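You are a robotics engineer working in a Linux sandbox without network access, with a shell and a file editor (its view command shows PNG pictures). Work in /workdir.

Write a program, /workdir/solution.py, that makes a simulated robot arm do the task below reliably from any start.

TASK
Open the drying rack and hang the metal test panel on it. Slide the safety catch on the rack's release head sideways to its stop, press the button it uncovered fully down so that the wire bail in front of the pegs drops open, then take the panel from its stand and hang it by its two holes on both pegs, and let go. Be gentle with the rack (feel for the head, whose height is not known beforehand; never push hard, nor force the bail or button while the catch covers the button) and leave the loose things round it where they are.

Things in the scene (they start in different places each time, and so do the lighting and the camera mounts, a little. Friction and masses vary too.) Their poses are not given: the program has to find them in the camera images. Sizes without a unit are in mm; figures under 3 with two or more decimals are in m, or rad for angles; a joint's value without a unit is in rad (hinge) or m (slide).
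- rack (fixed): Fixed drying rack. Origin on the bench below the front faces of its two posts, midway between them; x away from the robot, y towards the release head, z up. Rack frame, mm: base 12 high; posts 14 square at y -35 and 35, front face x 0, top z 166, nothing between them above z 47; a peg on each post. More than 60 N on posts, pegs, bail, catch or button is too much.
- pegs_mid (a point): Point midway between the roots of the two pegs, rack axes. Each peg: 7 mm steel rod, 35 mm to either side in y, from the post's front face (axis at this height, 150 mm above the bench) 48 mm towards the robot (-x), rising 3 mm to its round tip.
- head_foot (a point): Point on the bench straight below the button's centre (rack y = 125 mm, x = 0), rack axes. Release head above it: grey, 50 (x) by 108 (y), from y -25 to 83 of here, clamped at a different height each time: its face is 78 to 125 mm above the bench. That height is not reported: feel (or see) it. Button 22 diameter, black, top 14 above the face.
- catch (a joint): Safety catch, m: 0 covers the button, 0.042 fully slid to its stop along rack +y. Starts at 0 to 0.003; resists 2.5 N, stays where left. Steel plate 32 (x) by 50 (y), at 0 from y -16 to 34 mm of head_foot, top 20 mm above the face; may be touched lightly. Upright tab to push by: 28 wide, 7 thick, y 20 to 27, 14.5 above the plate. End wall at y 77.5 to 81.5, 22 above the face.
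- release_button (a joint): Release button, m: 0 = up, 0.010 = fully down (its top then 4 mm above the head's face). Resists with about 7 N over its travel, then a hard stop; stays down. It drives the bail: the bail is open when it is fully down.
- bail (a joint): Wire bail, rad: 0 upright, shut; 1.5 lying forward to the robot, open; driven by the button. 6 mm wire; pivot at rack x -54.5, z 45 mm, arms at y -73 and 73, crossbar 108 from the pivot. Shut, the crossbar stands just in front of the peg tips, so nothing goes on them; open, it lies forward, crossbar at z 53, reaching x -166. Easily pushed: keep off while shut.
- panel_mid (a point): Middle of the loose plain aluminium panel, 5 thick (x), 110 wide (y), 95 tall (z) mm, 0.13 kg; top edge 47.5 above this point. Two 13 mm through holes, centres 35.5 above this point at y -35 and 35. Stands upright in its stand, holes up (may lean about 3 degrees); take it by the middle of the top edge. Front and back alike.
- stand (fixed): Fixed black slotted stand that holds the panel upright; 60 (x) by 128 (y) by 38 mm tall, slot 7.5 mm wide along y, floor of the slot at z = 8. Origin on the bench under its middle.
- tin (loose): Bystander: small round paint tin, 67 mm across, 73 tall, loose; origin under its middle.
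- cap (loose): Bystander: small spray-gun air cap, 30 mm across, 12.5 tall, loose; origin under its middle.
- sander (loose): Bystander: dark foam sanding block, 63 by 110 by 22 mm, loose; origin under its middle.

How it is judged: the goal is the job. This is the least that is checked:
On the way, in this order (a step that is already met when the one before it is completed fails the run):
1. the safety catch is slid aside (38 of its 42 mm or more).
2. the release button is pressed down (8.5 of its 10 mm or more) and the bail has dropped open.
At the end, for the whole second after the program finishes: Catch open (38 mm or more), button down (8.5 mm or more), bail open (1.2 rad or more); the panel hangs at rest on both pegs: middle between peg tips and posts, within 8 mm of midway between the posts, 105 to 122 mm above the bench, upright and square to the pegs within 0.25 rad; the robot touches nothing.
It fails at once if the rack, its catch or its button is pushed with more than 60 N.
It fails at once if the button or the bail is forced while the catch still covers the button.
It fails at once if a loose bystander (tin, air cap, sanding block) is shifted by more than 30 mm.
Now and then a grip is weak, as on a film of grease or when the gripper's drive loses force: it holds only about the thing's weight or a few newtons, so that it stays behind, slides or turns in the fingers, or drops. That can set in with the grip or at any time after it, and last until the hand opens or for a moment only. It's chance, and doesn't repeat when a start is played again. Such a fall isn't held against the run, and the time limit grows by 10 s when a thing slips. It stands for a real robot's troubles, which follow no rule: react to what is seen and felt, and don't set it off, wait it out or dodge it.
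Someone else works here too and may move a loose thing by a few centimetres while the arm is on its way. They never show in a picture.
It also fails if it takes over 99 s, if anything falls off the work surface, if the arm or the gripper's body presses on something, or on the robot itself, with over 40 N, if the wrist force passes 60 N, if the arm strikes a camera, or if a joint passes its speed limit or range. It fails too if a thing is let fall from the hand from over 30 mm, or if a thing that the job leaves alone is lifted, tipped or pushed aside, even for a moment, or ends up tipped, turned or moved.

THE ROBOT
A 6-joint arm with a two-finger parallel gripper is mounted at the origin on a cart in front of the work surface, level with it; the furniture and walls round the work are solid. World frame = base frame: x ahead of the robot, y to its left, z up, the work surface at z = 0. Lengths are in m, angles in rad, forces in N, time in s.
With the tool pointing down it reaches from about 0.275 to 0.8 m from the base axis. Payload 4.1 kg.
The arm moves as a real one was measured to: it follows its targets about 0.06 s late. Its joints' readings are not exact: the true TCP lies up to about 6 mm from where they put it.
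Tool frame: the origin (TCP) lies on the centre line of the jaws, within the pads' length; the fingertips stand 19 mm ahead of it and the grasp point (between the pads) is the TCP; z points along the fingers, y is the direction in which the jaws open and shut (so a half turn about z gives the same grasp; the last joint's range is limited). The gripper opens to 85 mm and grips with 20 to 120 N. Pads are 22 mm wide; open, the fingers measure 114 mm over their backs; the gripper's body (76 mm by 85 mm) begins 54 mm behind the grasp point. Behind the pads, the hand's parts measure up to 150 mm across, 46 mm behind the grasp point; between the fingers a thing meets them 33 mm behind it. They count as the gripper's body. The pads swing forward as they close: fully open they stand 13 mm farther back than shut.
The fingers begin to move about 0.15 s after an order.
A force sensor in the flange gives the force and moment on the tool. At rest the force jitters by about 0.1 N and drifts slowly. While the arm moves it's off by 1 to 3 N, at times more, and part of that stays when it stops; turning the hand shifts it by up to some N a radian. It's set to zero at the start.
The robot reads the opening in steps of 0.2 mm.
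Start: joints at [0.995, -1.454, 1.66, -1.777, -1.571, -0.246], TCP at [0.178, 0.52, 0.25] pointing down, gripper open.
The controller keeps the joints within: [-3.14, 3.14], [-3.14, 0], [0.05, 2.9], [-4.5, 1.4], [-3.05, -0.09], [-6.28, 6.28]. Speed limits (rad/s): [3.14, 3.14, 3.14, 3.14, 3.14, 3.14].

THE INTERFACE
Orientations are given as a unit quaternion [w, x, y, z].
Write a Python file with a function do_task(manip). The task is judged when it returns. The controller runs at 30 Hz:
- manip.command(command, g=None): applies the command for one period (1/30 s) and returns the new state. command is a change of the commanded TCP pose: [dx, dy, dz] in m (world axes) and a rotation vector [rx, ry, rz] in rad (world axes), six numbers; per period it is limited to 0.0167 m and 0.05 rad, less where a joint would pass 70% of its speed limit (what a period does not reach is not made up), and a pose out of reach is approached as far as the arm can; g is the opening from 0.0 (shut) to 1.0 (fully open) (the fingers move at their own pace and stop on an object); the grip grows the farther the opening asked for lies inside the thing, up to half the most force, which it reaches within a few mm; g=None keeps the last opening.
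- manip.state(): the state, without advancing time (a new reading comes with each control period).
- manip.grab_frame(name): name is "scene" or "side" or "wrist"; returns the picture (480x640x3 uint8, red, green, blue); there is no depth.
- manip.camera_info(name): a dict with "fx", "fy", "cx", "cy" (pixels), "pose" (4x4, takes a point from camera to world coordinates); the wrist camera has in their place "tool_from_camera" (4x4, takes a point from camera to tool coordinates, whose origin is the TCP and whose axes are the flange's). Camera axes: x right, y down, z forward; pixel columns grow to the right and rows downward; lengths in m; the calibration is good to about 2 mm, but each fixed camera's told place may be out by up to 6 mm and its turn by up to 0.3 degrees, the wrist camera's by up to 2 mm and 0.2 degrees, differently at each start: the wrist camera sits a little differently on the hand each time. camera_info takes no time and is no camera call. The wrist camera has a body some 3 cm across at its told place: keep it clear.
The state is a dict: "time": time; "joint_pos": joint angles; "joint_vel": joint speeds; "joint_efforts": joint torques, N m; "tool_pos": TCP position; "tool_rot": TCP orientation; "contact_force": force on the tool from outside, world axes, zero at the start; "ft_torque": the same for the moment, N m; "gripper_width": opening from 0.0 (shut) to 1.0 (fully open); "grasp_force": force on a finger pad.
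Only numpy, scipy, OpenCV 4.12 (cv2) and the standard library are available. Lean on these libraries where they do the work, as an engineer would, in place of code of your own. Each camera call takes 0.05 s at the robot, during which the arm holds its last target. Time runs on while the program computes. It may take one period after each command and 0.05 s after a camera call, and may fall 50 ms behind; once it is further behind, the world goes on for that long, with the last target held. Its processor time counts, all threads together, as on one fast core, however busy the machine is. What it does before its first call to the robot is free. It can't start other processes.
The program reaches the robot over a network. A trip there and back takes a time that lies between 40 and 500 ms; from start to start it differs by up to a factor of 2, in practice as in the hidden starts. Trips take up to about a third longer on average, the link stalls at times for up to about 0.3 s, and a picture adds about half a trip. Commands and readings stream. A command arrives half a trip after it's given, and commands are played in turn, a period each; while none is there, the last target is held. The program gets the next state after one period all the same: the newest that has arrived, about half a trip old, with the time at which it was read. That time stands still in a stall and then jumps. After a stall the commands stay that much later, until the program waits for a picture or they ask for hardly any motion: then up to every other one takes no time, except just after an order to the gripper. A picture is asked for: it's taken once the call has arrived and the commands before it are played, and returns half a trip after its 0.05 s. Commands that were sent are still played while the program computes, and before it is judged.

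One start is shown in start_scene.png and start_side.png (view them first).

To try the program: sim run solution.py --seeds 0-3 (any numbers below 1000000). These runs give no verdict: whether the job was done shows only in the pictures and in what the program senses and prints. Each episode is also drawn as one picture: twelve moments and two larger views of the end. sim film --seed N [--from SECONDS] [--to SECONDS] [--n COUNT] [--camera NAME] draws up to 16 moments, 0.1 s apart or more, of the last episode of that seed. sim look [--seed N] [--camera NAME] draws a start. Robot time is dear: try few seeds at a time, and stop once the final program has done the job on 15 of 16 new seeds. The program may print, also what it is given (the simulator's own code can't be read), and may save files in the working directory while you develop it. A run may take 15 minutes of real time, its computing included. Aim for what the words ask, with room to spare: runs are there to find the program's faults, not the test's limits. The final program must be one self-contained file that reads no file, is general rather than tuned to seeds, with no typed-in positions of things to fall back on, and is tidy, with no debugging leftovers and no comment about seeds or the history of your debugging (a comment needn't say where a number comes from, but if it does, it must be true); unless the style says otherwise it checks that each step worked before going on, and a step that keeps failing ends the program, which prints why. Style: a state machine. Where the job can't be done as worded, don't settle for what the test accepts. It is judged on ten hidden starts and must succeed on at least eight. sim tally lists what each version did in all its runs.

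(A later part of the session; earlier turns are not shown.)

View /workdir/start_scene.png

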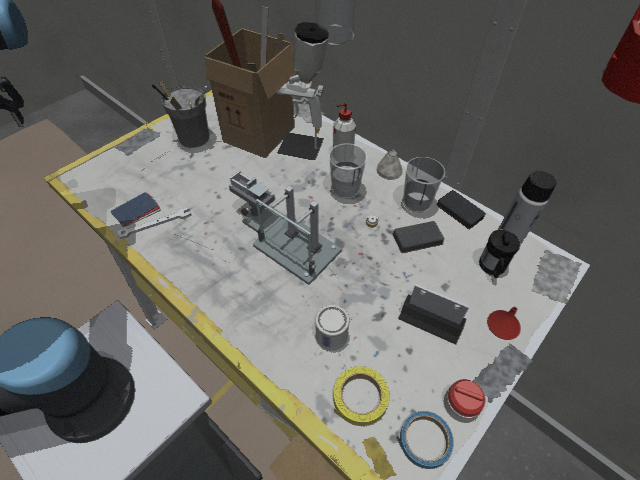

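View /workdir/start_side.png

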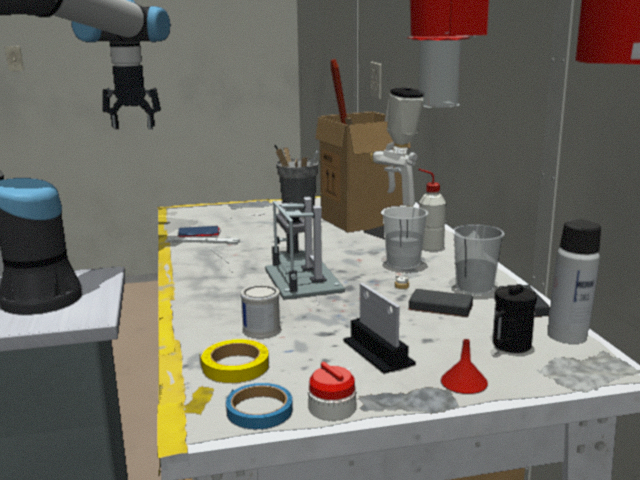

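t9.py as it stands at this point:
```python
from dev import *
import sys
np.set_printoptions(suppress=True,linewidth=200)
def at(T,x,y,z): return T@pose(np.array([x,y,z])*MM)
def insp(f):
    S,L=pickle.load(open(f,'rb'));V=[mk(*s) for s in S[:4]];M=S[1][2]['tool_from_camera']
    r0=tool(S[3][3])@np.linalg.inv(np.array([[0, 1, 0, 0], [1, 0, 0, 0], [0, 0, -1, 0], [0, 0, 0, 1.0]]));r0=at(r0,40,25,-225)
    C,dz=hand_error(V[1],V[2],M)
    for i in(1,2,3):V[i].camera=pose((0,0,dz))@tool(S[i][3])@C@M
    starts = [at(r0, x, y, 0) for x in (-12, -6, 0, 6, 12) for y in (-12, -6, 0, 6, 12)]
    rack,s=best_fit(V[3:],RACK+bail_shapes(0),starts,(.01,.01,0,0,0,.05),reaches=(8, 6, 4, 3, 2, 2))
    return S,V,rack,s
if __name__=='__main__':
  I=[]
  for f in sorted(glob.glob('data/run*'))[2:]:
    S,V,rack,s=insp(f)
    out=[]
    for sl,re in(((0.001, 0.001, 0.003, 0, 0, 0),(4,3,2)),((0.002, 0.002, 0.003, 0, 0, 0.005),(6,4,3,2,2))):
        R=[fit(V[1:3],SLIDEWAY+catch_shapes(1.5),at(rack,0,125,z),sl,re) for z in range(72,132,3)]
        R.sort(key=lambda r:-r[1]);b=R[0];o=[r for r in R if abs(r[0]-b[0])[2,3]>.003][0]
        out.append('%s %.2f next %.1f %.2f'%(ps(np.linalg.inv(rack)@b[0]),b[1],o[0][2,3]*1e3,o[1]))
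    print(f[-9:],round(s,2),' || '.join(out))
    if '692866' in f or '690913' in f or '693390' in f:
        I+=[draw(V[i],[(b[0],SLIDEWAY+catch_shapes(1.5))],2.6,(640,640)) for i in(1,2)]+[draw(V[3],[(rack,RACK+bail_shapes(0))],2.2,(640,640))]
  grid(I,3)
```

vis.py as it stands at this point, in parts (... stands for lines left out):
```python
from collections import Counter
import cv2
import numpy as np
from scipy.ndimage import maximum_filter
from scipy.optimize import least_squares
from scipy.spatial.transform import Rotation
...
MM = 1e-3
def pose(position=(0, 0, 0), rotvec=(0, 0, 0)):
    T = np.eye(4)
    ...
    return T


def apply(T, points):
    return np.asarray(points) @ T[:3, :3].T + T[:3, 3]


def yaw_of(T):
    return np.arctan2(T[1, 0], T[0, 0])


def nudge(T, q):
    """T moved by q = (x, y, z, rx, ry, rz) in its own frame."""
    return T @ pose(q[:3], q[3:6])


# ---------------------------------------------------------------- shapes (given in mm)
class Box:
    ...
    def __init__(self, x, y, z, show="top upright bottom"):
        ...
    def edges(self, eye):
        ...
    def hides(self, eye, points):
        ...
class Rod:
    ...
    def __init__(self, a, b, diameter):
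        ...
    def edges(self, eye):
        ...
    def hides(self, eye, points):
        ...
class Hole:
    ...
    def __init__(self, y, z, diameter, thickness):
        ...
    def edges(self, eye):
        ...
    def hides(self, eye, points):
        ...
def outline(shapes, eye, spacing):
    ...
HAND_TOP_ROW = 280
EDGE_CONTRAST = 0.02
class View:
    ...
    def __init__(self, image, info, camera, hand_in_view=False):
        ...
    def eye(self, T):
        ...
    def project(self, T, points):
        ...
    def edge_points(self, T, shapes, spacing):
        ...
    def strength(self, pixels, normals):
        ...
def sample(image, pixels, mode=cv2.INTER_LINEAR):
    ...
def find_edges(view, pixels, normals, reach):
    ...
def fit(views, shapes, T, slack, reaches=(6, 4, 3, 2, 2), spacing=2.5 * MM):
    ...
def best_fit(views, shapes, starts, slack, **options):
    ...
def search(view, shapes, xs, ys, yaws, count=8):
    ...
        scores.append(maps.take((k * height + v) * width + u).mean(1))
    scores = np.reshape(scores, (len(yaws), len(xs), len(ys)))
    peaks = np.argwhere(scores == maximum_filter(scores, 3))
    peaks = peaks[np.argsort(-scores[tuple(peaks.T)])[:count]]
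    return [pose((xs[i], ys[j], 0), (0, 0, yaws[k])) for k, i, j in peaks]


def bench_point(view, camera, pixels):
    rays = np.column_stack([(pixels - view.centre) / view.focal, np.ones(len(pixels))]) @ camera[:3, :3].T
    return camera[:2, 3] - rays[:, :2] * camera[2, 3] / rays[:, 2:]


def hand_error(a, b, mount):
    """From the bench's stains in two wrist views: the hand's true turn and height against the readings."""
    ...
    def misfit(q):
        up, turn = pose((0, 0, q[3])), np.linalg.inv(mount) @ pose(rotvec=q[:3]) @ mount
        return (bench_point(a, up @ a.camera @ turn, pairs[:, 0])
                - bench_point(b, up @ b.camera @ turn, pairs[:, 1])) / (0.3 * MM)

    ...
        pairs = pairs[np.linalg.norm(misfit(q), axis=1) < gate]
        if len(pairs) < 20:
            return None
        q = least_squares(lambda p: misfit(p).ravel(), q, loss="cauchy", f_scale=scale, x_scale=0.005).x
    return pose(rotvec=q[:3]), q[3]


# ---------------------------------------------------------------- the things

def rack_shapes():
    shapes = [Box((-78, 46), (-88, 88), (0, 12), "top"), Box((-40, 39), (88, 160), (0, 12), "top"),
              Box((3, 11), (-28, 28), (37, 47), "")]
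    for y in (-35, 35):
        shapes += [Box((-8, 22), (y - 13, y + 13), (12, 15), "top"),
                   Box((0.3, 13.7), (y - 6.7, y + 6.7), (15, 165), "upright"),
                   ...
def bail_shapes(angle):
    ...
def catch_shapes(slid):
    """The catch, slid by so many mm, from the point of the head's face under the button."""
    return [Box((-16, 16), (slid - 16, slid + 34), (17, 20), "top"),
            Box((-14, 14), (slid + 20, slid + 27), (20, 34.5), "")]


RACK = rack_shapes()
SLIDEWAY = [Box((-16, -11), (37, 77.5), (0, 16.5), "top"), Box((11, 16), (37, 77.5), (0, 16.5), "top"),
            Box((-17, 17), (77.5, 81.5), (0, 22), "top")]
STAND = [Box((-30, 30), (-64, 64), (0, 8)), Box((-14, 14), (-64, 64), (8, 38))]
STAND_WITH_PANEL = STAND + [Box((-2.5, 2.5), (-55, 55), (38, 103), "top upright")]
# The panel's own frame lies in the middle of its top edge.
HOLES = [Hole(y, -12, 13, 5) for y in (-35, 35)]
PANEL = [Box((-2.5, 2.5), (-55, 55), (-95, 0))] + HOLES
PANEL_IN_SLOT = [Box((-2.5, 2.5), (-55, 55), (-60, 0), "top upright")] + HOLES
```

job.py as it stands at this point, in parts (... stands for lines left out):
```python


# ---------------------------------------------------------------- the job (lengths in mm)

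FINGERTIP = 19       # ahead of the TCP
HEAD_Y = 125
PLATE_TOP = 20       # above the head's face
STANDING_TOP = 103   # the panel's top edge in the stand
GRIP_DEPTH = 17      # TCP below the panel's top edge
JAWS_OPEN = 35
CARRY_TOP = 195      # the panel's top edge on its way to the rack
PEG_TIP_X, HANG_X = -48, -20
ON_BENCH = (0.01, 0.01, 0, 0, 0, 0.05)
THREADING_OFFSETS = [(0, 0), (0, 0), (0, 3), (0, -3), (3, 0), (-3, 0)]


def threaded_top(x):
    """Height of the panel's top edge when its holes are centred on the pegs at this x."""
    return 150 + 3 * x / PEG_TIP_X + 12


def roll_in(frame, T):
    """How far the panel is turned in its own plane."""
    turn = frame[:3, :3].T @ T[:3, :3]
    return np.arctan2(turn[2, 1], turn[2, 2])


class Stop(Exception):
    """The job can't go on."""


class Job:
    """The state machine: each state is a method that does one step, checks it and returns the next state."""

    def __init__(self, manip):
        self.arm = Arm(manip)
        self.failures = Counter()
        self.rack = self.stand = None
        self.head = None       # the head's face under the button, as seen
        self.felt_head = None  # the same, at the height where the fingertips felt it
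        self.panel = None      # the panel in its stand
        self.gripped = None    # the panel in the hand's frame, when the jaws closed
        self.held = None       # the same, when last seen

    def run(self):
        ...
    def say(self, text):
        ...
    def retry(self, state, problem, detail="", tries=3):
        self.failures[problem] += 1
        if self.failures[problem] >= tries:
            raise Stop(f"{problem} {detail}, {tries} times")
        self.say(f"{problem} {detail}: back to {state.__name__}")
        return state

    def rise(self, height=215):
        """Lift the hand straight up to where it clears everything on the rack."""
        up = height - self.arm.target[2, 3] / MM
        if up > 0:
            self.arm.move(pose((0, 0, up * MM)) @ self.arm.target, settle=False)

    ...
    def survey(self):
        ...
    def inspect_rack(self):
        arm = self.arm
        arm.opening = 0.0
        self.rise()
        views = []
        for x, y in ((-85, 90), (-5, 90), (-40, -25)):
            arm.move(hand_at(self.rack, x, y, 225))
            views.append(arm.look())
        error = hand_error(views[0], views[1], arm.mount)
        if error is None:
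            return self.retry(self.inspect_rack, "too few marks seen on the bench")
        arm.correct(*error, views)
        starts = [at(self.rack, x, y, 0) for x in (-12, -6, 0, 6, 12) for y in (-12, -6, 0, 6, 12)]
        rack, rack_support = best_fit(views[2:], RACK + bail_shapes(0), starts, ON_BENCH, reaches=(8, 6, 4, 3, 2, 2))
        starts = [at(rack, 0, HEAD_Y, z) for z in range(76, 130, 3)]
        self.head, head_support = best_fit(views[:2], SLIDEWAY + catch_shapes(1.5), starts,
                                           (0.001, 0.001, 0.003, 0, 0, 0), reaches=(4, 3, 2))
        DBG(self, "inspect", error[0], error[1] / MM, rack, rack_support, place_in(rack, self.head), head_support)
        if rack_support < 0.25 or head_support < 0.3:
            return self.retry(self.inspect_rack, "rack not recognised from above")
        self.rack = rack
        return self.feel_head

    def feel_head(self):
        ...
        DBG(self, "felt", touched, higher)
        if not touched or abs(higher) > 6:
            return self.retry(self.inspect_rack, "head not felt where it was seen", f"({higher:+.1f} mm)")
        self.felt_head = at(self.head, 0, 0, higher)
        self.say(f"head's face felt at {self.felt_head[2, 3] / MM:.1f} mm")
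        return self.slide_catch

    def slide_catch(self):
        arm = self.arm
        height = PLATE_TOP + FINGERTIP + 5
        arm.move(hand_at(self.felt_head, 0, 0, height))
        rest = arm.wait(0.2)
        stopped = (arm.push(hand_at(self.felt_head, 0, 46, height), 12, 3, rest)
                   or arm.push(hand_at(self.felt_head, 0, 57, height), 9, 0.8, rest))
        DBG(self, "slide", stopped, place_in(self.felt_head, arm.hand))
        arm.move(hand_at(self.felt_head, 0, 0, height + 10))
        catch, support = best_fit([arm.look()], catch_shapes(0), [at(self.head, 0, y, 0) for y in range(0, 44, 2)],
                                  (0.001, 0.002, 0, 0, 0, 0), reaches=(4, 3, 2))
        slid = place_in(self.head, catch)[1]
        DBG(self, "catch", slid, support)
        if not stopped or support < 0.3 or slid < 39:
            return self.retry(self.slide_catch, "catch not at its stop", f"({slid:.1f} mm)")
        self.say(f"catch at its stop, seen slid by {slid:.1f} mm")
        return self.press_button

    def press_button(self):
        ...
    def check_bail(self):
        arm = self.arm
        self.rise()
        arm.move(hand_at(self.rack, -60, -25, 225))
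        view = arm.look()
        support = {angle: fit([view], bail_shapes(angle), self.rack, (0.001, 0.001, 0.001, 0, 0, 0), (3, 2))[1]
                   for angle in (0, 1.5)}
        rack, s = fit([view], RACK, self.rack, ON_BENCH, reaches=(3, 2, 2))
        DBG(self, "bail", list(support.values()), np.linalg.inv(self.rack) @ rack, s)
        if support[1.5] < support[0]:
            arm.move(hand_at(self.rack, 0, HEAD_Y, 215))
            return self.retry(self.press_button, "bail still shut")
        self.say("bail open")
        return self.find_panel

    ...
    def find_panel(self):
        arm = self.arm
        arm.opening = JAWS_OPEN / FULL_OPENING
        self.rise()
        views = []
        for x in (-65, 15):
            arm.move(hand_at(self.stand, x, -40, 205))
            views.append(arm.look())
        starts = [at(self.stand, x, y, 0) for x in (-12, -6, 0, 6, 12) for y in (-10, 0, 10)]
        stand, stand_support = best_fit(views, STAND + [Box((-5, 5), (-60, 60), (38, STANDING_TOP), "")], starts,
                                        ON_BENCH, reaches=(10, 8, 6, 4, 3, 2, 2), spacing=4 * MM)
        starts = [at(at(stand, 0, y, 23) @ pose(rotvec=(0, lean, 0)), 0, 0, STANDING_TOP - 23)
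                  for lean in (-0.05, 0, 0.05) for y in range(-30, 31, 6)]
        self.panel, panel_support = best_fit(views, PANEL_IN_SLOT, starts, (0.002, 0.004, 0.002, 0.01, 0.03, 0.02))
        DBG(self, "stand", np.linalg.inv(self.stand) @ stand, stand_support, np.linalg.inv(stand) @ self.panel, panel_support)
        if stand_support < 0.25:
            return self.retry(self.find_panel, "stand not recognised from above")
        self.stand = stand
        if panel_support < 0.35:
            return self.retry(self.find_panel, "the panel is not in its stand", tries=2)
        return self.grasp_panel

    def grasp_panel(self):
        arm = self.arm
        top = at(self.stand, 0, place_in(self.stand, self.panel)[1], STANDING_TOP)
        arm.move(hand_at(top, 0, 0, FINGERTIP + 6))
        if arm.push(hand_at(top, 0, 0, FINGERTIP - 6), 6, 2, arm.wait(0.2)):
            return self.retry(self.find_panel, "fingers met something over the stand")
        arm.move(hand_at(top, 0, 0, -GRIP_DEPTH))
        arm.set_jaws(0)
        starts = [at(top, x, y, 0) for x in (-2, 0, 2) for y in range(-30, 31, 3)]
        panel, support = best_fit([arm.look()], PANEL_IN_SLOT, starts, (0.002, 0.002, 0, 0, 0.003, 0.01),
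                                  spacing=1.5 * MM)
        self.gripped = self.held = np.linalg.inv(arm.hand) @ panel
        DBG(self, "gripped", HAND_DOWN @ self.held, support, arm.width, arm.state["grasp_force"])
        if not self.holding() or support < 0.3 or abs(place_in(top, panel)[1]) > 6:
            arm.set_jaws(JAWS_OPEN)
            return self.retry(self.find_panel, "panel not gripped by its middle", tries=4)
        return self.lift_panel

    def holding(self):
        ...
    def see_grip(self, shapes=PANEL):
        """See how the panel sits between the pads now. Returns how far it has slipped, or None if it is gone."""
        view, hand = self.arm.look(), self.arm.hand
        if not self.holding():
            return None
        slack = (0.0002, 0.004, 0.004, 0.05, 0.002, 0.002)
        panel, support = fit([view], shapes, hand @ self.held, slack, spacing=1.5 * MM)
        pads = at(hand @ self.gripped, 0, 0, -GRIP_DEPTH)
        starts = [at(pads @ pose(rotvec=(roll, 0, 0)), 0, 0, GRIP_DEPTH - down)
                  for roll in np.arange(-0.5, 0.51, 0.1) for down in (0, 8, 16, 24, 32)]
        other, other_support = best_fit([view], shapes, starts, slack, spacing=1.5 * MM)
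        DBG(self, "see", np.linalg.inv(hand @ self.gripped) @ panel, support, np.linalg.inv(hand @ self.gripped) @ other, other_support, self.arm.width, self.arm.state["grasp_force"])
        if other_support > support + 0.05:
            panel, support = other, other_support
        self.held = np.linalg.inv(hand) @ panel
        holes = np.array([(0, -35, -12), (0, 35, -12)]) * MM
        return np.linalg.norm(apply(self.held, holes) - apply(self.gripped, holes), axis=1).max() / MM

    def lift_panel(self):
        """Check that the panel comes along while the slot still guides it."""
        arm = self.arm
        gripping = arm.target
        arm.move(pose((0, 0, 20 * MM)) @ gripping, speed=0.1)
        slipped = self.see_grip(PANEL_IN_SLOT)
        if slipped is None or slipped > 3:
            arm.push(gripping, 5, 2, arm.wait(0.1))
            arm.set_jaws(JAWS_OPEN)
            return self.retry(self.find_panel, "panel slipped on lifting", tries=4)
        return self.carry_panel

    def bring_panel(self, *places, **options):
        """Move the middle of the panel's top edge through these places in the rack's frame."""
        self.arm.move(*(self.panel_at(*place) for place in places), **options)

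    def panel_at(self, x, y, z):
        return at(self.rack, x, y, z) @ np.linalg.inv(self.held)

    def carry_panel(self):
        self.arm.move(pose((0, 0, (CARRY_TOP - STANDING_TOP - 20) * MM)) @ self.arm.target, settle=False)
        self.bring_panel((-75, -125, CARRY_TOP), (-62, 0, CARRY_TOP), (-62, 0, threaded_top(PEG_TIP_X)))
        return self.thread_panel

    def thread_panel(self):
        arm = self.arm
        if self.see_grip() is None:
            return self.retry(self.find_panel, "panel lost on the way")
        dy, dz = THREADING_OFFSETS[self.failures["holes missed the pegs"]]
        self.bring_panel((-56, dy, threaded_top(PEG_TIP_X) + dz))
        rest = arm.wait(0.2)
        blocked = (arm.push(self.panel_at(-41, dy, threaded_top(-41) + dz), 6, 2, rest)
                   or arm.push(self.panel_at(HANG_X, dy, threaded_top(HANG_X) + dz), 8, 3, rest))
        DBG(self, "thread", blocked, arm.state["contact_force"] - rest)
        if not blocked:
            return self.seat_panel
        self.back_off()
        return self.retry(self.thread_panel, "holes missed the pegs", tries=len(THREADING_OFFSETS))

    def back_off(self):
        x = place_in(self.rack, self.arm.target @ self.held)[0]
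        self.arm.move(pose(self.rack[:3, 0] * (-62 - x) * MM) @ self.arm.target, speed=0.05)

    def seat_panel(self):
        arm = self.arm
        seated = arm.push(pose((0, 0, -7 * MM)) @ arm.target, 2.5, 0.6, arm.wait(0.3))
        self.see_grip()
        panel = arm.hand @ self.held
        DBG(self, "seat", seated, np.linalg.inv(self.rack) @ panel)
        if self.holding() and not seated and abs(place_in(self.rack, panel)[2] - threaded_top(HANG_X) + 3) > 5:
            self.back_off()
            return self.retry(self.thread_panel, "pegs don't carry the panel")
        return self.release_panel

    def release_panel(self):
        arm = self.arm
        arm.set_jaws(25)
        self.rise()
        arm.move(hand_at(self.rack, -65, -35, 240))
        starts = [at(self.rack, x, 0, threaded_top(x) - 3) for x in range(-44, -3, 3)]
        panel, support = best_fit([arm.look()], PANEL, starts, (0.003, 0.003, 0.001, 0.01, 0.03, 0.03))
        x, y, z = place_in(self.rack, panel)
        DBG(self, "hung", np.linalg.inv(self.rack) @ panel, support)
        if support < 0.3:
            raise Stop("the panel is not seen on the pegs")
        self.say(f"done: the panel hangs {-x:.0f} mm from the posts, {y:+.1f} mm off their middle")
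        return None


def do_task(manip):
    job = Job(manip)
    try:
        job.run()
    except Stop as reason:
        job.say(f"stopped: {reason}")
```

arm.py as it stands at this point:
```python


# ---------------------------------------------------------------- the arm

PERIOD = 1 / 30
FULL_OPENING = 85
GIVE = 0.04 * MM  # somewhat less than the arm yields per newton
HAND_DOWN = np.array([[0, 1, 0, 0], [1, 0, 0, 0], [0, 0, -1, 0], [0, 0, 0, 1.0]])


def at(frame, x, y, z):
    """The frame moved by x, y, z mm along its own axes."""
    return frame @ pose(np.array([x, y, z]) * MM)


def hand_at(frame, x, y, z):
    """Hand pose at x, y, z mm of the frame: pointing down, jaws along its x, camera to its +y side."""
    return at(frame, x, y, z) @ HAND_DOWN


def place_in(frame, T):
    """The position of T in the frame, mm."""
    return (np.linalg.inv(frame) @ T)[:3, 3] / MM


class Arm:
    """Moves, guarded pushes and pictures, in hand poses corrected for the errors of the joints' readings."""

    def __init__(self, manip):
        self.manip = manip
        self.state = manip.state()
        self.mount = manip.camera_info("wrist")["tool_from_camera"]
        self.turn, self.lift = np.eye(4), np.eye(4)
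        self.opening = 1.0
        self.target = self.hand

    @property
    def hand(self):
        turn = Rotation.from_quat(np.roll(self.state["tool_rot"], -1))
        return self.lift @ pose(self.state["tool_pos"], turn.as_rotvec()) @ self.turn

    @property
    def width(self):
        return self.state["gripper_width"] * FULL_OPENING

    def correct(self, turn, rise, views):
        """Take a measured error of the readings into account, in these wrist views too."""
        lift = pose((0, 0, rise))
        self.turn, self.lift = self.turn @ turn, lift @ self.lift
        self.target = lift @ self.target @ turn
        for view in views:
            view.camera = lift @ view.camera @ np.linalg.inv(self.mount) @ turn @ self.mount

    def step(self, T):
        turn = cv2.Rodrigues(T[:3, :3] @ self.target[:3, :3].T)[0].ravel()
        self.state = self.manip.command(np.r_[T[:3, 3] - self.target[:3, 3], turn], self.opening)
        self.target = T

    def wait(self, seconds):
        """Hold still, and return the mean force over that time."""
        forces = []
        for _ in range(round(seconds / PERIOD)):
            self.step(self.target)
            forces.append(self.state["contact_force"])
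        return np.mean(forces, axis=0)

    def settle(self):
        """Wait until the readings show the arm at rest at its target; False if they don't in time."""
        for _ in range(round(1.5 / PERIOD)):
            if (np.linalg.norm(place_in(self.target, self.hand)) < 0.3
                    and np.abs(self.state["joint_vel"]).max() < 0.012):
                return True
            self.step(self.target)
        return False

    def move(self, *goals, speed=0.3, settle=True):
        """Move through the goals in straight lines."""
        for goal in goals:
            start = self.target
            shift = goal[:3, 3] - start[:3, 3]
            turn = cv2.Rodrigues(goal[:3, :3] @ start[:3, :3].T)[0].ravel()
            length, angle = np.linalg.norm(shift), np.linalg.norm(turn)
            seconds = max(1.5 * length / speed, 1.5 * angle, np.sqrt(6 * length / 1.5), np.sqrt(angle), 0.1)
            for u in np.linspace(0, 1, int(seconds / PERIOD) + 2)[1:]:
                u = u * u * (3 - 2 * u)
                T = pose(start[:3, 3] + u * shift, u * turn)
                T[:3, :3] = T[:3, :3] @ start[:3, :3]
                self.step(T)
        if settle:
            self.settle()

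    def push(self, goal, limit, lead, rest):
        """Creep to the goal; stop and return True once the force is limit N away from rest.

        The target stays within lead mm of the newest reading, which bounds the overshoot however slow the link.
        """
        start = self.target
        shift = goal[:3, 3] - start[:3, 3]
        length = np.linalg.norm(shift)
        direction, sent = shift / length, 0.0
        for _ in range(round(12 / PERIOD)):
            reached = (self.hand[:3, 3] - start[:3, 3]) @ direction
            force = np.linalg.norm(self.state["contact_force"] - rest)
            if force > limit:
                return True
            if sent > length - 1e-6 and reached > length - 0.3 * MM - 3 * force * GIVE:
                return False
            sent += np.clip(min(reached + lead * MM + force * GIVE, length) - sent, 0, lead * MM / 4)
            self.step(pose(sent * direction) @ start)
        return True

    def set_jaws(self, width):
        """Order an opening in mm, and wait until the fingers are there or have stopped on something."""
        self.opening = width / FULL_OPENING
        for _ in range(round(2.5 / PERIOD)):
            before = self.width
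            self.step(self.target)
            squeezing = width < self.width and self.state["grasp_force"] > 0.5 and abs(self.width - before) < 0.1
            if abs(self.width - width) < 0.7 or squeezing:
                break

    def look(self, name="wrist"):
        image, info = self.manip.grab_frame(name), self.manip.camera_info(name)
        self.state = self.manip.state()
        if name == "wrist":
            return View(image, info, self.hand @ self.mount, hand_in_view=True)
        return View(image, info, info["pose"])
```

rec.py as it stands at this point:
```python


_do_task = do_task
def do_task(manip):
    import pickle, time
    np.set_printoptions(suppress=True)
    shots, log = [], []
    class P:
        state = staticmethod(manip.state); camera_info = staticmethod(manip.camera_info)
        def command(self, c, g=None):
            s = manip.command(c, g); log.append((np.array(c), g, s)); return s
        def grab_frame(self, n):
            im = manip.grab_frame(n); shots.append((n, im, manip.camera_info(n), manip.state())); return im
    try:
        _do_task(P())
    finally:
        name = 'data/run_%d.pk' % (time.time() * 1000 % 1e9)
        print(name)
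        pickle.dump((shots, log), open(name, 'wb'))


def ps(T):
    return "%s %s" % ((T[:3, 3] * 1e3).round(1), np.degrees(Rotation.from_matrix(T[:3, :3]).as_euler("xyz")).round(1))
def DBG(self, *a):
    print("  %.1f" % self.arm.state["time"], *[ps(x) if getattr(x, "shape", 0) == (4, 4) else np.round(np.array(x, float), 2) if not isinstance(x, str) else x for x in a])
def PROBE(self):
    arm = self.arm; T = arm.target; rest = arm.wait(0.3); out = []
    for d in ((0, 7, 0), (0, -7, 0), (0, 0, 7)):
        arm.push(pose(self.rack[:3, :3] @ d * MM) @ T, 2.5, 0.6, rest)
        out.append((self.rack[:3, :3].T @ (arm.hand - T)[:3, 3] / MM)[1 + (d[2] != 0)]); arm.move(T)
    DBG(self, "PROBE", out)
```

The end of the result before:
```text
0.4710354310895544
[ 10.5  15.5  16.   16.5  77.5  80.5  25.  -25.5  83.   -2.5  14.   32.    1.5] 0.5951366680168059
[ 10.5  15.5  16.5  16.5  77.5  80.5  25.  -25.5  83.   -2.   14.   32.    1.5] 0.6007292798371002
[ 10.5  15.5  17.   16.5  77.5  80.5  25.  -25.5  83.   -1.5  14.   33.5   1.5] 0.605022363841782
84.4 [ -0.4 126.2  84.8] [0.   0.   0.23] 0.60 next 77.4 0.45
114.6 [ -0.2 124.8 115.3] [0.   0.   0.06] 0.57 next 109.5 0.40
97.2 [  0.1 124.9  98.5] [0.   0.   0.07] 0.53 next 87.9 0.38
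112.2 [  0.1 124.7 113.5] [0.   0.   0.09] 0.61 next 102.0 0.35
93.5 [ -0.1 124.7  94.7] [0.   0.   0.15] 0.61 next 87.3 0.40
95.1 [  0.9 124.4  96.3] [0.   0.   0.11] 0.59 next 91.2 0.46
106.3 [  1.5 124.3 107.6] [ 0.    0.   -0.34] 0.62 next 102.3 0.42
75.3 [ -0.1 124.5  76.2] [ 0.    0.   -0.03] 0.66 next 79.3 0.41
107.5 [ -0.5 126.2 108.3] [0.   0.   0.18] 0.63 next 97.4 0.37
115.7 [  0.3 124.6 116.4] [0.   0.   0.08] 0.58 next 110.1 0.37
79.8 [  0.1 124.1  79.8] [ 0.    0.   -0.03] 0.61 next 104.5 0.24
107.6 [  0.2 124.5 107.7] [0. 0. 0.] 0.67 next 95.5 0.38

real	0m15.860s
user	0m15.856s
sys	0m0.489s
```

```bash
cd /workdir; cat > t11.py <<'E'
import pickle,sys,numpy as np
np.set_printoptions(suppress=True,linewidth=200)
f,a,b=sys.argv[1],float(sys.argv[2]),float(sys.argv[3]);S,L=pickle.load(open(f'data/run_{f}.pk','rb'));p=None
for k,(_,g,s) in enumerate(L):
    n=(round(s['gripper_width']*85,1),round(s['grasp_force']))
    if a<s['time']<b and (n!=p or k%10==0): print(round(s['time'],2),(s['tool_pos']*1e3).round(1),s['contact_force'].round(1),n)
    p=n
E
python3 t11.py 214719142 29 34; echo; python3 t11.py 214727135 27 31
```

```text
29.02 [ 575.3 -384.3   89.3] [-0.3  0.7 -0. ] (33.6, 0)
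29.05 [ 575.3 -384.3   89.4] [-0.1  0.7 -0.3] (29.0, 0)
29.08 [ 575.3 -384.3   89.3] [-0.1  0.7 -0.3] (24.2, 0)
29.12 [ 575.3 -384.3   89.4] [-0.3  0.6 -0.4] (19.3, 0)
29.15 [ 575.3 -384.3   89.3] [-0.   0.7 -0.4] (14.3, 0)
29.19 [ 575.3 -384.3   89.4] [-0.   0.7 -0.3] (8.1, 0)
29.22 [ 575.3 -384.3   89.4] [0.1 1.  4.8] (4.5, 26)
29.25 [ 575.4 -384.3   89.5] [ 0.1  0.3 -0.9] (4.2, 60)
29.9 [ 575.1 -384.1   92.4] [ 0.   1.  -2.2] (4.2, 60)
30.61 [ 575.2 -384.3  109.2] [-0.2  0.8 -1.6] (4.2, 60)
30.95 [ 575.1 -384.2  134.4] [ 0.8  0.5 -1.9] (4.2, 60)
31.28 [ 575.4 -384.4  181.5] [ 0.1  0.6 -0.6] (4.2, 60)
31.61 [ 559.2 -342.3  181.1] [ 1.   1.6 -2.5] (4.2, 60)
31.88 [ 532.6 -272.3  181.3] [-0.5  0.4 -1.8] (4.4, 44)
31.91 [ 529.2 -263.4  181.3] [ 0.3  0.4 -0.9] (4.7, 18)
31.94 [ 525.8 -254.6  181.3] [ 0.   0.8 -0.2] (4.9, 14)
31.98 [ 522.6 -246.   181.3] [ 0.5  1.1 -1. ] (4.9, 13)
32.01 [ 519.5 -237.8  181.3] [ 0.3  0.1 -0.6] (4.9, 11)
32.04 [ 516.5 -229.9  181.3] [-0.   2.2 -1.1] (3.9, 63)
32.27 [ 502.2 -192.4  181.4] [-0.4  2.1 -1.7] (3.9, 63)
32.61 [ 500.3 -154.8  181.3] [-0.7  1.7 -1.6] (3.9, 63)
32.95 [499.2 -75.5 181.4] [-0.4  1.8 -0.9] (3.9, 63)
33.27 [499.2 -63.5 166.3] [-0.3  1.2 -1.1] (3.9, 63)

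27.02 [ 510.  -313.6   89.6] [-0.2  0.4  0.2] (35.0, 0)
27.26 [ 510.1 -313.6   89.8] [-0.2  0.4 -0. ] (34.4, 0)
27.29 [ 510.1 -313.6   89.8] [-0.2  0.7 -0.1] (30.3, 0)
27.32 [ 510.1 -313.6   89.8] [-0.2  0.4  0.1] (25.5, 0)
27.36 [ 510.1 -313.6   89.8] [-0.3  0.5  0. ] (20.4, 0)
27.39 [ 510.  -313.7   89.8] [-0.2  0.3  0.1] (15.6, 0)
27.43 [ 510.  -313.6   89.8] [-0.4  0.3  0.2] (10.5, 0)
27.46 [ 510.1 -313.7   89.8] [-2.3  1.6  0.9] (5.7, 2)
27.49 [ 510.2 -313.7   89.9] [ 1.9 -0.2 -0.7] (4.2, 60)
27.93 [ 510.3 -313.7   89.9] [ 2.3 -1.  -1.9] (4.7, 19)
27.96 [ 510.3 -313.7   89.9] [ 2.4 -1.  -1.4] (4.9, 14)
27.99 [ 510.2 -313.7   90.1] [ 2.9 -0.9 -1.8] (4.9, 12)
28.02 [ 510.2 -313.6   91. ] [ 3.1 -1.  -2.1] (4.9, 12)
28.06 [ 510.2 -313.6   92.6] [ 3.1 -1.4 -2.1] (4.9, 11)
28.09 [ 510.2 -313.6   94.9] [ 2.3 -0.7 -1.8] (4.9, 10)
28.12 [ 510.2 -313.6   97.6] [ 3.2 -1.1 -4. ] (3.9, 63)
28.36 [ 510.2 -313.7  109.9] [ 1.3 -0.8 -1.6] (3.9, 63)
28.73 [ 510.2 -313.7  109.9] [ 1.4 -0.9 -0.6] (3.9, 64)
29.03 [ 510.2 -313.7  108.3] [ 1.5 -0.7 -0. ] (3.9, 64)
29.37 [ 510.2 -313.7  104.2] [ 1.4 -0.5 -0.2] (3.9, 64)
29.7 [ 510.2 -313.7  100. ] [ 1.5 -0.3 -0.3] (3.9, 64)
30.03 [ 510.2 -313.7   95.9] [ 1.9 -0.3 -0.4] (3.9, 64)
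30.13 [ 510.3 -313.8   94.9] [-0.2  1.7 10.2] (3.9, 65)
30.17 [ 510.5 -313.8   94.8] [-1.4  3.3 15.3] (3.9, 66)
30.2 [ 510.6 -313.9   94.8] [-2.3  4.8 20.3] (3.9, 67)
30.37 [ 510.7 -314.    94.8] [-4.1  4.4 15.7] (4.4, 36)
30.4 [ 510.4 -313.8   94.2] [-0.9 -0.1  0. ] (8.6, 0)
30.43 [ 510.2 -313.7   93.6] [-0.7  0.  -0.2] (13.5, 0)
30.47 [ 510.1 -313.6   93.3] [-0.6  0.4  0. ] (18.3, 0)
30.5 [ 510.1 -313.6   93.2] [-0.6  0.2  0.4] (23.4, 0)
30.53 [ 510.  -313.6   93.2] [-0.6  0.   0.2] (28.2, 0)
30.57 [ 510.1 -313.6   93.2] [-0.4  0.2  0.1] (33.3, 0)
30.6 [ 510.1 -313.6   93.2] [-0.8 -0.1  0.1] (34.9, 0)
30.63 [ 510.1 -313.6   93.1] [-0.5  0.3  0. ] (35.0, 0)
30.7 [ 510.1 -313.6   93.2] [-0.3  0.2 -0.2] (35.0, 0)
```

```bash
cd /workdir; python3 - <<'E'
def rep(s,a,b):
    assert s.count(a)==1,a
    return s.replace(a,b)
s=open('vis.py').read()
s=rep(s,'(20, 34.5), "")]','(20, 33.5), "top")]')
i=s.index('SLIDEWAY =');j=s.index('STAND =')
s=s[:i]+'''HEAD = [Box((-25, 25), (-25.5, 83), (-20, -1.5), "top"), Box((-16.5, 16.5), (77.5, 80.7), (0, 22), "top"),
        Box((-15.5, -10.5), (37, 77.5), (0, 17), "top"), Box((10.5, 15.5), (37, 77.5), (0, 17), "top")]
'''+s[j:]
s=rep(s,"# ---------------------------------------------------------------- the things\n","# ---------------------------------------------------------------- the things, as their edges show in pictures\n")
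s=rep(s,"MM = 1e-3\n",'''MM = 1e-3


class Stop(Exception):
    """The job can't go on."""
''')
s=rep(s,'''def yaw_of(T):
    return np.arctan2(T[1, 0], T[0, 0])


''','')
s=rep(s,'''def nudge(''','''def at(frame, x, y, z):
    """The frame moved by x, y, z mm along its own axes."""
    return frame @ pose(np.array([x, y, z]) * MM)


def raised(T, z):
    """T moved straight up by z mm."""
    return pose((0, 0, z * MM)) @ T


def place_in(frame, T):
    """The position of T in the frame, in mm."""
    return (np.linalg.inv(frame) @ T)[:3, 3] / MM


def tilt_in(frame, T):
    """The angle by which T is turned against the frame."""
    return Rotation.from_matrix(frame[:3, :3].T @ T[:3, :3]).magnitude()


def nudge(''')
s=rep(s,'def bench_point(view, camera, pixels):\n','def bench_points(view, camera, pixels):\n').replace('(bench_point(a','(bench_points(a').replace('- bench_point(b','- bench_points(b')
s='''"""Open the drying rack and hang the test panel on its pegs.

Things are found by fitting models of their edges to the pictures: roughly in the scene camera, then closely in the
wrist camera, which also measures the errors of the joints' readings and how the panel sits in the fingers.
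Wherever contact is expected, the arm creeps up to it and stops on force. Class Job is the state machine.
"""
'''+s
open('vis.py','w').write(s)

s=open('arm.py').read()
s=s[:s.index('def at(')]+s[s.index('def hand_at('):s.index('def place_in(')]+s[s.index('class Arm'):]
s=s[:s.index('    def settle(')]+'''    def settle(self):
        """Wait until the readings show the arm at rest at its target."""
        for _ in range(round(2 / PERIOD)):
            off = np.linalg.norm(place_in(self.target, self.hand))
            if off < 0.6 and np.abs(self.state["joint_vel"]).max() < 0.012:
                return
            self.step(self.target)
        if off > 4:
            raise Stop(f"the arm stays {off:.0f} mm from its target")

'''+s[s.index('    def move('):]
s=rep(s,'''        direction, sent = shift / length, 0.0
        for _ in range(round(12 / PERIOD)):
''','''        direction, sent = shift / length, 0.0
        farthest, progress_time = 0.0, self.state["time"]
        while self.state["time"] < progress_time + 3:
''')
s=rep(s,'''            sent += np''','''            if reached > farthest + 0.2 * MM:
                farthest, progress_time = reached, self.state["time"]
            sent += np''')
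s=rep(s,'"""Creep to the goal; stop and return True once the force is limit N away from rest.','"""Creep to the goal. True if stopped short: by a force limit N away from rest, or by lack of progress.')
s=rep(s,'''    def correct(''','''    @property
    def grip_force(self):
        return self.state["grasp_force"]

    def correct(''')
s=rep(s,'self.state["grasp_force"] > 0.5','self.grip_force > 0.5')
open('arm.py','w').write(s)

s=open('job.py').read()
s=s[:s.index('def roll_in')]+s[s.index('class Job'):]
s=rep(s,"PLATE_TOP = 20       # above the head's face","FACE_LOWEST, FACE_HIGHEST = 70, 132  # the head's face, with room for errors\nPLATE_TOP = 20       # the catch's plate, above the head's face")
s=rep(s,"THREADING_OFFSETS =","HEAD_SLACK = (0.002, 0.002, 0.003, 0, 0, 0.005)\nTHREADING_OFFSETS =")
s=rep(s,"        self.head = None ","        self.head_views = []\n        self.head = None ")
s=rep(s,'''        if self.failures[problem] >= tries:
            raise Stop(f"{problem} {detail}, {tries} times")
        self.say(f"{problem} {detail}: back to {state.__name__}")''','''        text = f"{problem} {detail}".strip()
        if self.failures[problem] >= tries:
            raise Stop(f"{text}, {tries} times")
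        self.say(f"{text}: back to {state.__name__}")''')
s=rep(s,"pose((0, 0, up * MM)) @ self.arm.target","raised(self.arm.target, up)")
i=s.index("        starts = [at(rack, 0, HEAD_Y, z)");j=s.index("    def slide_catch")
s=s[:i]+'''        DBG(self, "inspect", error[0], error[1] / MM, rack, support)
        if support < 0.25:
            return self.retry(self.inspect_rack, "rack not recognised from above")
        self.rack, self.head_views = rack, views[:2]
        return self.feel_head

    def see_head(self, heights):
        return best_fit(self.head_views, HEAD + catch_shapes(1.5), [at(self.rack, 0, HEAD_Y, z) for z in heights],
                        HEAD_SLACK, reaches=(6, 4, 3, 2, 2))

    def feel_head(self):
        """Touch the catch's plate lightly. The pictures tell where to slow down, and then where the catch lies."""
        arm = self.arm

        def touching(face):
            return hand_at(self.rack, 0, HEAD_Y, face + PLATE_TOP + FINGERTIP)

        expected = place_in(self.rack, self.see_head(range(FACE_LOWEST, FACE_HIGHEST, 3))[0])[2]
        arm.move(hand_at(self.rack, 0, HEAD_Y, 215), touching(max(FACE_HIGHEST, expected + 8)))
        touched = (arm.push(touching(expected + 5), 6, 2, arm.wait(0.2))
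                   or arm.push(touching(FACE_LOWEST - 3), 3.5, 0.7, arm.wait(0.2)))
        face = place_in(self.rack, arm.hand)[2] - PLATE_TOP - FINGERTIP
        arm.move(touching(face + 5), settle=False)
        self.head, support = self.see_head((face - 3, face, face + 3))
        higher = face - place_in(self.rack, self.head)[2]
        DBG(self, "felt", touched, expected, face, place_in(self.rack, self.head), support)
        if not touched or support < 0.35 or abs(higher) > 5:
            return self.retry(self.inspect_rack, "head not seen where it was felt", f"({face:.1f} mm)")
        self.felt_head = at(self.head, 0, 0, higher)
        self.say(f"head's face felt at {face:.1f} mm, seen at {face - higher:.1f} mm")
        return self.slide_catch

'''+s[j:]
s=rep(s,"rack, rack_support = best_fit(views[2:]","rack, support = best_fit(views[2:]")
s=rep(s,'''        rack, s = fit([view], RACK, self.rack, ON_BENCH, reaches=(3, 2, 2))
        DBG(self, "bail", list(support.values()), np.linalg.inv(self.rack) @ rack, s)''','''        DBG(self, "bail", list(support.values()))''')
s=rep(s,"        return self.lift_panel","        self.say(f\"panel gripped with {arm.grip_force:.0f} N\")\n        return self.lift_panel")
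s=rep(s,'''Returns how far it has slipped, or None if it is gone."""''','''Returns how far its holes have moved, or None if it is gone."""''')
s=rep(s,"        self.held = np.linalg.inv(hand) @ panel\n","        before, self.held = self.held, np.linalg.inv(hand) @ panel\n")
s=rep(s,"apply(self.gripped, holes)","apply(before, holes)")
s=rep(s,"pose((0, 0, 20 * MM)) @ gripping","raised(gripping, 20)")
s=rep(s,'''slipped > 3:
            arm.push(gripping, 5, 2, arm.wait(0.1))''','''slipped > 3 or arm.grip_force < 25:
            arm.push(gripping, 5, 1.5, arm.wait(0.1))''')
s=rep(s,'"panel slipped on lifting", tries=4','"grip not firm on lifting", tries=4')
i=s.index("    def bring_panel");j=s.index("def do_task")
s=s[:i]+'''    def panel_at(self, x, y, z):
        """The hand pose that puts the panel square to the pegs, with the middle of its top edge at this place."""
        return at(self.rack, x, y, z) @ np.linalg.inv(self.held)

    def carry_panel(self):
        arm = self.arm
        arm.move(raised(arm.target, CARRY_TOP - (arm.target @ self.held)[2, 3] / MM),
                 self.panel_at(-75, -125, CARRY_TOP), self.panel_at(WAIT_X, 0, CARRY_TOP),
                 self.panel_at(WAIT_X, 0, threaded_top(PEG_TIP_X)))
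        return self.align_panel

    def align_panel(self):
        slipped = self.see_grip()
        if slipped is None:
            return self.retry(self.find_panel, "panel lost on the way")
        dy, dz = THREADING_OFFSETS[self.failures[MISSED]]
        self.arm.move(self.panel_at(WAIT_X + 3, dy, threaded_top(PEG_TIP_X) + dz))
        if slipped > 2:
            return self.retry(self.align_panel, "panel moved in the fingers", f"({slipped:.1f} mm)", tries=10)
        return self.thread_panel

    def thread_panel(self):
        arm = self.arm
        dy, dz = THREADING_OFFSETS[self.failures[MISSED]]
        rest = arm.wait(0.2)
        if (arm.push(self.panel_at(-41, dy, threaded_top(-41) + dz), 6, 2, rest)
                or arm.push(self.panel_at(HANG_X, dy, threaded_top(HANG_X) + dz), 8, 3, rest)):
            return self.back_off
        return self.seat_panel

    def back_off(self):
        arm = self.arm
        x = place_in(self.rack, arm.target @ self.held)[0]
        arm.move(pose(self.rack[:3, 0] * (WAIT_X - x) * MM) @ arm.target, speed=0.05)
        return self.retry(self.align_panel, MISSED, f"(at x {x:.0f} mm)", tries=len(THREADING_OFFSETS))

    def seat_panel(self):
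        """Lower the panel until the pegs carry it. It must be felt or seen on them before it is let go."""
        arm = self.arm
        felt = arm.push(raised(arm.target, -7), 2.5, 0.6, arm.wait(0.3))
        self.see_grip()
        sag = threaded_top(HANG_X) - HOLE_PLAY - place_in(self.rack, arm.hand @ self.held)[2]
        DBG(self, "seat", felt, sag)
        if self.holding() and abs(sag) > (8 if felt else 3):
            return self.back_off
        return self.release_panel

    def release_panel(self):
        self.arm.set_jaws(25)
        if self.arm.width < 15:
            return self.retry(self.release_panel, "jaws did not open")
        self.rise()
        return self.check_result

    def check_result(self):
        self.arm.move(hand_at(self.rack, -65, -35, 240))
        starts = [at(self.rack, x, 0, threaded_top(x) - HOLE_PLAY) for x in range(-44, -3, 3)]
        panel, support = best_fit([self.arm.look()], PANEL, starts, (0.003, 0.003, 0.001, 0.01, 0.03, 0.03))
        (x, y, z), tilt = place_in(self.rack, panel), tilt_in(self.rack, panel)
        DBG(self, "hung", np.linalg.inv(self.rack) @ panel, support)
        if support < 0.35 or not PEG_TIP_X < x < 0 or abs(y) > 5 or abs(z - 160) > 5 or tilt > 0.15:
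            return self.retry(self.check_result, "the panel is not seen hanging on both pegs", tries=2)
        self.say(f"done: the panel hangs {-x:.0f} mm from the posts, {y:+.1f} mm off their middle, "
                 f"top edge at {z:.1f} mm, tilted by {tilt:.2f} rad")
        return None


'''+s[j:]
s=rep(s,"PEG_TIP_X, HANG_X = -48, -20\n","WAIT_X, PEG_TIP_X, HANG_X = -59, -48, -20\nHOLE_PLAY = 3        # all round a peg that is centred in its hole\n")
s=rep(s,"THREADING_OFFSETS = [(0, 0), (0, 0), (0, 3), (0, -3), (3, 0), (-3, 0)]",'MISSED = "holes missed the pegs"\nTHREADING_OFFSETS = [(0, 0), (0, 0), (0, 3), (0, -3), (3, 0), (-3, 0)]  # y, z after each miss')
open('job.py','w').write(s)
E
cat > build.sh <<'E'
cat vis.py arm.py job.py rec.py > try.py
cat vis.py arm.py job.py | grep -v 'DBG(' > solution.py
E
sh build.sh
# fault A: first alignment is 7 mm off, so threading is blocked
cp try.py fa.py; cat >> fa.py <<'E'
THREADING_OFFSETS[0]=(0,7)
E
# fault B: panel is knocked askew in a loosened grip in front of the pegs
cp try.py fb.py; cat >> fb.py <<'E'
_c=Job.carry_panel
def carry_panel(self):
    nxt=_c(self);arm=self.arm;T=arm.target
    arm.move(pose((0,0,.03))@T@pose(rotvec=(0,.25,0)))
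    for w in (5.6,5.6,5.6,5.6): arm.opening=w/85; arm.step(arm.target)
    arm.opening=0;arm.wait(.5);arm.move(T)
    return nxt
Job.carry_panel=carry_panel
E
sim run fa.py --seeds 3 & sim run fb.py --seeds 6; wait
```

```text
seed 3: ran (47.5 s, 2.45 s of it while the program computed)
  peaks (forces smoothed over 0.04 s; joint_speed as a share of its limit): {'wrist_N': 19.59, 'joint_speed': 0.32}
  printed:
      0.2 survey [505.8 -66.7   0. ] [0.  0.  4.2] 0.42 [ 512.2 -331.     0. ] [ 0.  0. -4.] 0.61
      6.0 inspect [0. 0. 0.] [-0.3  0.2  0.7] -3.41 [505.2 -61.9   0. ] [0.  0.  2.2] 0.45
      13.6 felt 1.0 98.66 97.91 [  0.14 124.9   98.55] 0.53
    [ 13.6 s] head's face felt at 97.9 mm, seen at 98.5 mm
      19.3 slide 1.0 [ 0.06 50.53 43.97]
      20.2 catch 41.63 0.51
    [ 20.2 s] catch at its stop, seen slid by 41.6 mm
    [ 23.6 s] button down by 10.1 mm
      25.5 bail [0.04 0.54]
    [ 25.5 s] bail open
      28.3 stand [1.3 3.9 0. ] [ 0.  0. -0.] 0.45 [ -0.    0.3 102.9] [ 0.3 -0.6 -0.1] 0.57
      32.1 gripped [-0.8 -0.3 16.9] [0.  0.  0.1] 0.66 4.22 59.19
    [ 32.1 s] panel gripped with 59 N
      33.1 see [ 0.  -0.1 -0.3] [ 0.3 -0.  -0. ] 0.58 [-0.1 -0.2 -0.9] [ 0.4 -0.  -0. ] 0.59 4.22 58.9
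      36.2 see [-0.  -0.1 -0.4] [ 0.1  0.  -0.1] 0.59 [-0.1 -0.2 -0.3] [-1.2  0.   0. ] 0.61 4.22 58.85
    [ 38.2 s] holes missed the pegs (at x -48 mm): back to align_panel
      38.4 see [-0.  -0.1 -0.3] [-0.1  0.1 -0.1] 0.61 [-0.  -0.1 -0.2] [-0.5  0.   0. ] 0.64 4.22 59.24
      43.9 see [ 0.  -0.1 -0.1] [-0.   0.1 -0.1] 0.58 [-0.1 -0.1 -0.6] [-0.   0.1 -0. ] 0.58 4.22 60.6
      43.9 seat 1.0 0.48
      46.1 hung [-20.4   0.3 159.5] [ 0.   1.1 -0.1] 0.6
    [ 46.1 s] done: the panel hangs 20 mm from the posts, +0.3 mm off their middle, top edge at 159.5 mm, tilted by 0.02 rad
    data/run_214967216.pk
seed 3 drawn, picture: /workdir/pics/film_28_3.png
1 run
seed 6: ran (61.05 s, 3.53 s of it while the program computed)
  peaks (forces smoothed over 0.04 s; joint_speed as a share of its limit): {'wrist_N': 17.09, 'joint_speed': 0.28}
  printed:
      0.1 survey [541.2 -52.5   0. ] [ 0.   0.  -1.2] 0.4 [ 530.4 -333.6    0. ] [  0.    0.  -17.7] 0.45
      5.6 inspect [0. 0. 0.] [-0.4  0.3  0.7] -4.3 [537.  -50.6   0. ] [ 0.   0.  -2.1] 0.45
      11.0 felt 1.0 107.63 106.28 [  1.48 124.33 107.63] 0.62
    [ 11.0 s] head's face felt at 106.3 mm, seen at 107.6 mm
      15.1 slide 1.0 [ 0.06 50.75 43.96]
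      15.9 catch 41.77 0.61
    [ 15.9 s] catch at its stop, seen slid by 41.8 mm
    [ 19.2 s] button down by 10.1 mm
      20.9 bail [0.03 0.42]
    [ 20.9 s] bail open
      23.5 stand [-3.   1.2  0. ] [0.  0.  0.1] 0.4 [  0.2  -0.6 102.7] [ 0.3 -0.3 -0. ] 0.61
      26.8 gripped [-0.2 -0.3 16.9] [ 0.  -0.   0.2] 0.7 4.06 59.88
    [ 26.8 s] panel gripped with 60 N
      27.6 see [ 0.1 -0.  -0.2] [ 0.2 -0.  -0. ] 0.79 [ 0.1 -0.  -0.2] [ 0.2 -0.  -0. ] 0.79 4.06 59.5
    [ 32.6 s] panel lost on the way: back to find_panel
      35.8 stand [-0.2  0.1  0. ] [ 0.   0.  -0.1] 0.46 [  3.8   5.4 110.4] [ 0.3 -0.4  0.1] 0.46
      39.1 gripped [-2.4  5.5 17. ] [ 0.  -0.   0.2] 0.46 0.0 0.0
    [ 39.7 s] panel not gripped by its middle: back to find_panel
      42.2 stand [ 0.2 -0.   0. ] [0.  0.  0.2] 0.44 [  5.4  12.5 102.7] [ 0.1  6.3 -0.1] 0.47
      46.1 gripped [-2.5  0.4 17. ] [ 0.  -0.   0.2] 0.38 0.0 0.0
    [ 46.7 s] panel not gripped by its middle: back to find_panel
      49.2 stand [-0.1 -0.1  0. ] [ 0.   0.  -0.1] 0.44 [  3.8  14.6 110.2] [0.1 1.5 0. ] 0.46
      52.6 gripped [-2.5  2.1 17. ] [ 0.  -0.   0.1] 0.39 0.0 0.0
    [ 53.2 s] panel not gripped by its middle: back to find_panel
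      55.7 stand [0.1 0.1 0. ] [0.  0.  0.1] 0.43 [  5.4   6.  102.6] [ 0.2  5.7 -0. ] 0.48
      59.1 gripped [-2.6  5.5 17. ] [-0.  -0.   0.1] 0.43 0.0 0.0
    [ 59.7 s] stopped: panel not gripped by its middle, 4 times
    data/run_214979850.pk
seed 6 drawn, picture: /workdir/pics/film_29_6.png
1 run
```

```bash
cd /workdir; python3 - <<'E'
s=open('job.py').read()
a='''        arm.set_jaws(0)
'''
assert s.count(a)==1
s=s.replace(a,a+'''        if not self.holding():
            arm.set_jaws(JAWS_OPEN)
            return self.retry(self.find_panel, NOT_IN_STAND, tries=2)
''').replace('"the panel is not in its stand", tries=2','NOT_IN_STAND, tries=2').replace('if not self.holding() or support < 0.3 or abs(place_in(top','if support < 0.3 or abs(place_in(top')
s=s.replace('MISSED = "holes','NOT_IN_STAND = "the panel is not in its stand"\nMISSED = "holes')
open('job.py','w').write(s)
E
sh build.sh
cat > t12.py <<'E'
from t9 import *
for f in sorted(glob.glob('data/run*'))[2:]:
    S,V,rack,s=insp(f);M=S[1][2]['tool_from_camera'];C,dz=hand_error(mk(*S[1]),mk(*S[2]),M)
    out=[]
    for k in (5,-1):
        v=mk(*S[k]);v.camera=pose((0,0,dz))@tool(S[k][3])@C@M
        T,s=best_fit([v],PANEL,[at(rack,x,0,159-x/16) for x in range(-44,-3,3)],(0.003, 0.003, 0.001, 0.01, 0.03, 0.03));out.append(round(s,2))
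    print(f,out)
E
python3 t12.py
for p in "fb 0.2 14" "fc -0.3 22"; do set -- $p; cp try.py $1.py; cat >> $1.py <<E
def lift_panel(self):
    arm=self.arm;T=arm.target
    arm.set_jaws(15);T2=raised(T,$3)@pose(rotvec=(0,$2,0));arm.move(T2);arm.set_jaws(0);arm.move(raised(T2,45))
    print('TRUE',ps(np.linalg.inv(T@self.gripped)@T@np.linalg.inv(T2)@T@self.gripped))
    return self.carry_panel
Job.lift_panel=lift_panel
E
done
sim run fb.py --seeds 6 > fb.log & sim run fc.py --seeds 1 > fc.log; wait; for f in fb fc; do head -2 $f.log; sed -n '/gripped/,$p' $f.log; done
```

```text
data/run_214589921.pk [np.float64(0.21), np.float64(0.6)]
data/run_214590117.pk [np.float64(0.22), np.float64(0.64)]
data/run_214593698.pk [np.float64(0.21), 0.0]
data/run_214594339.pk [np.float64(0.22), np.float64(0.63)]
data/run_214689405.pk [np.float64(0.24), np.float64(0.64)]
data/run_214690913.pk [np.float64(0.22), np.float64(0.6)]
data/run_214692866.pk [np.float64(0.32), np.float64(0.69)]
data/run_214693390.pk [np.float64(0.24), np.float64(0.64)]
data/run_214718796.pk [np.float64(0.19), np.float64(0.62)]
data/run_214719142.pk [np.float64(0.21), np.float64(0.7)]
data/run_214722215.pk [np.float64(0.22), np.float64(0.66)]
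data/run_214727135.pk [np.float64(0.23), np.float64(0.59)]
data/run_214967216.pk [np.float64(0.2), np.float64(0.6)]
data/run_214979850.pk [np.float64(0.21), 0.0]
seed 6: ran (39.69 s, 2.32 s of it while the program computed)
  peaks (forces smoothed over 0.04 s; joint_speed as a share of its limit): {'wrist_N': 17.05, 'joint_speed': 0.28}
      26.8 gripped [-0.2 -0.3 16.9] [0.  0.  0.2] 0.7 4.06 59.98
    [ 26.8 s] panel gripped with 60 N
    TRUE [  0.    0.6 -14. ] [-11.5   0.   -0. ]
      31.5 see [ 0.2 -2.1 -0.1] [ 1.9 -0.2  0. ] 0.14 [ -0.    0.1 -13.4] [-11.5   0.2  -0.1] 0.76 3.41 60.54
    [ 32.4 s] panel moved in the fingers (20.4 mm): back to align_panel
      32.5 see [  0.    0.  -13.1] [-11.6   0.3  -0.1] 0.79 [ -0.1  -0.  -13.8] [-11.6   0.2  -0.1] 0.78 3.41 60.58
      36.4 see [  0.1   0.  -12.4] [-11.5   0.3  -0.1] 0.72 [ -0.1  -0.1 -13.5] [-11.6   0.2  -0.1] 0.7 3.41 61.27
      36.4 seat 1.0 -1.52
      38.3 hung [-20.1   0.1 160.2] [0.  1.3 0.1] 0.7
    [ 38.3 s] done: the panel hangs 20 mm from the posts, +0.1 mm off their middle, top edge at 160.2 mm, tilted by 0.02 rad
    data/run_215054820.pk
seed 6 drawn, picture: /workdir/pics/film_31_6.png
1 run
seed 1: ran (45.21 s, 2.15 s of it while the program computed)
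  peaks (forces smoothed over 0.04 s; joint_speed as a share of its limit): {'wrist_N': 18.5, 'joint_speed': 0.32}
      29.9 gripped [-2.3 -0.6 16.9] [ 0.   0.1 -0. ] 0.82 4.22 60.88
    [ 29.9 s] panel gripped with 61 N
    TRUE [  0.    1.5 -22. ] [17.2  0.   0. ]
      35.3 see [ 0.1 -0.7 -7.8] [-0.9  0.  -0. ] 0.11 [ -0.    2.  -22.2] [17.3 -0.1  0. ] 0.52 2.92 62.54
    [ 36.3 s] panel moved in the fingers (32.8 mm): back to align_panel
      36.5 see [ -0.1   1.8 -22.5] [17.4 -0.2  0. ] 0.66 [  0.    1.9 -21.8] [17.4 -0.1  0. ] 0.65 2.92 62.55
      41.7 see [ -0.1   2.  -22. ] [17.5 -0.1 -0. ] 0.66 [  0.    2.  -21.4] [17.4 -0.1 -0. ] 0.66 2.92 63.44
      41.7 seat 1.0 0.36
      43.8 hung [-20.2   0.2 160.2] [ 0.2  1.3 -0.1] 0.64
    [ 43.8 s] done: the panel hangs 20 mm from the posts, +0.2 mm off their middle, top edge at 160.2 mm, tilted by 0.02 rad
    data/run_215058131.pk
seed 1 drawn, picture: /workdir/pics/film_30_1.png
1 run
```

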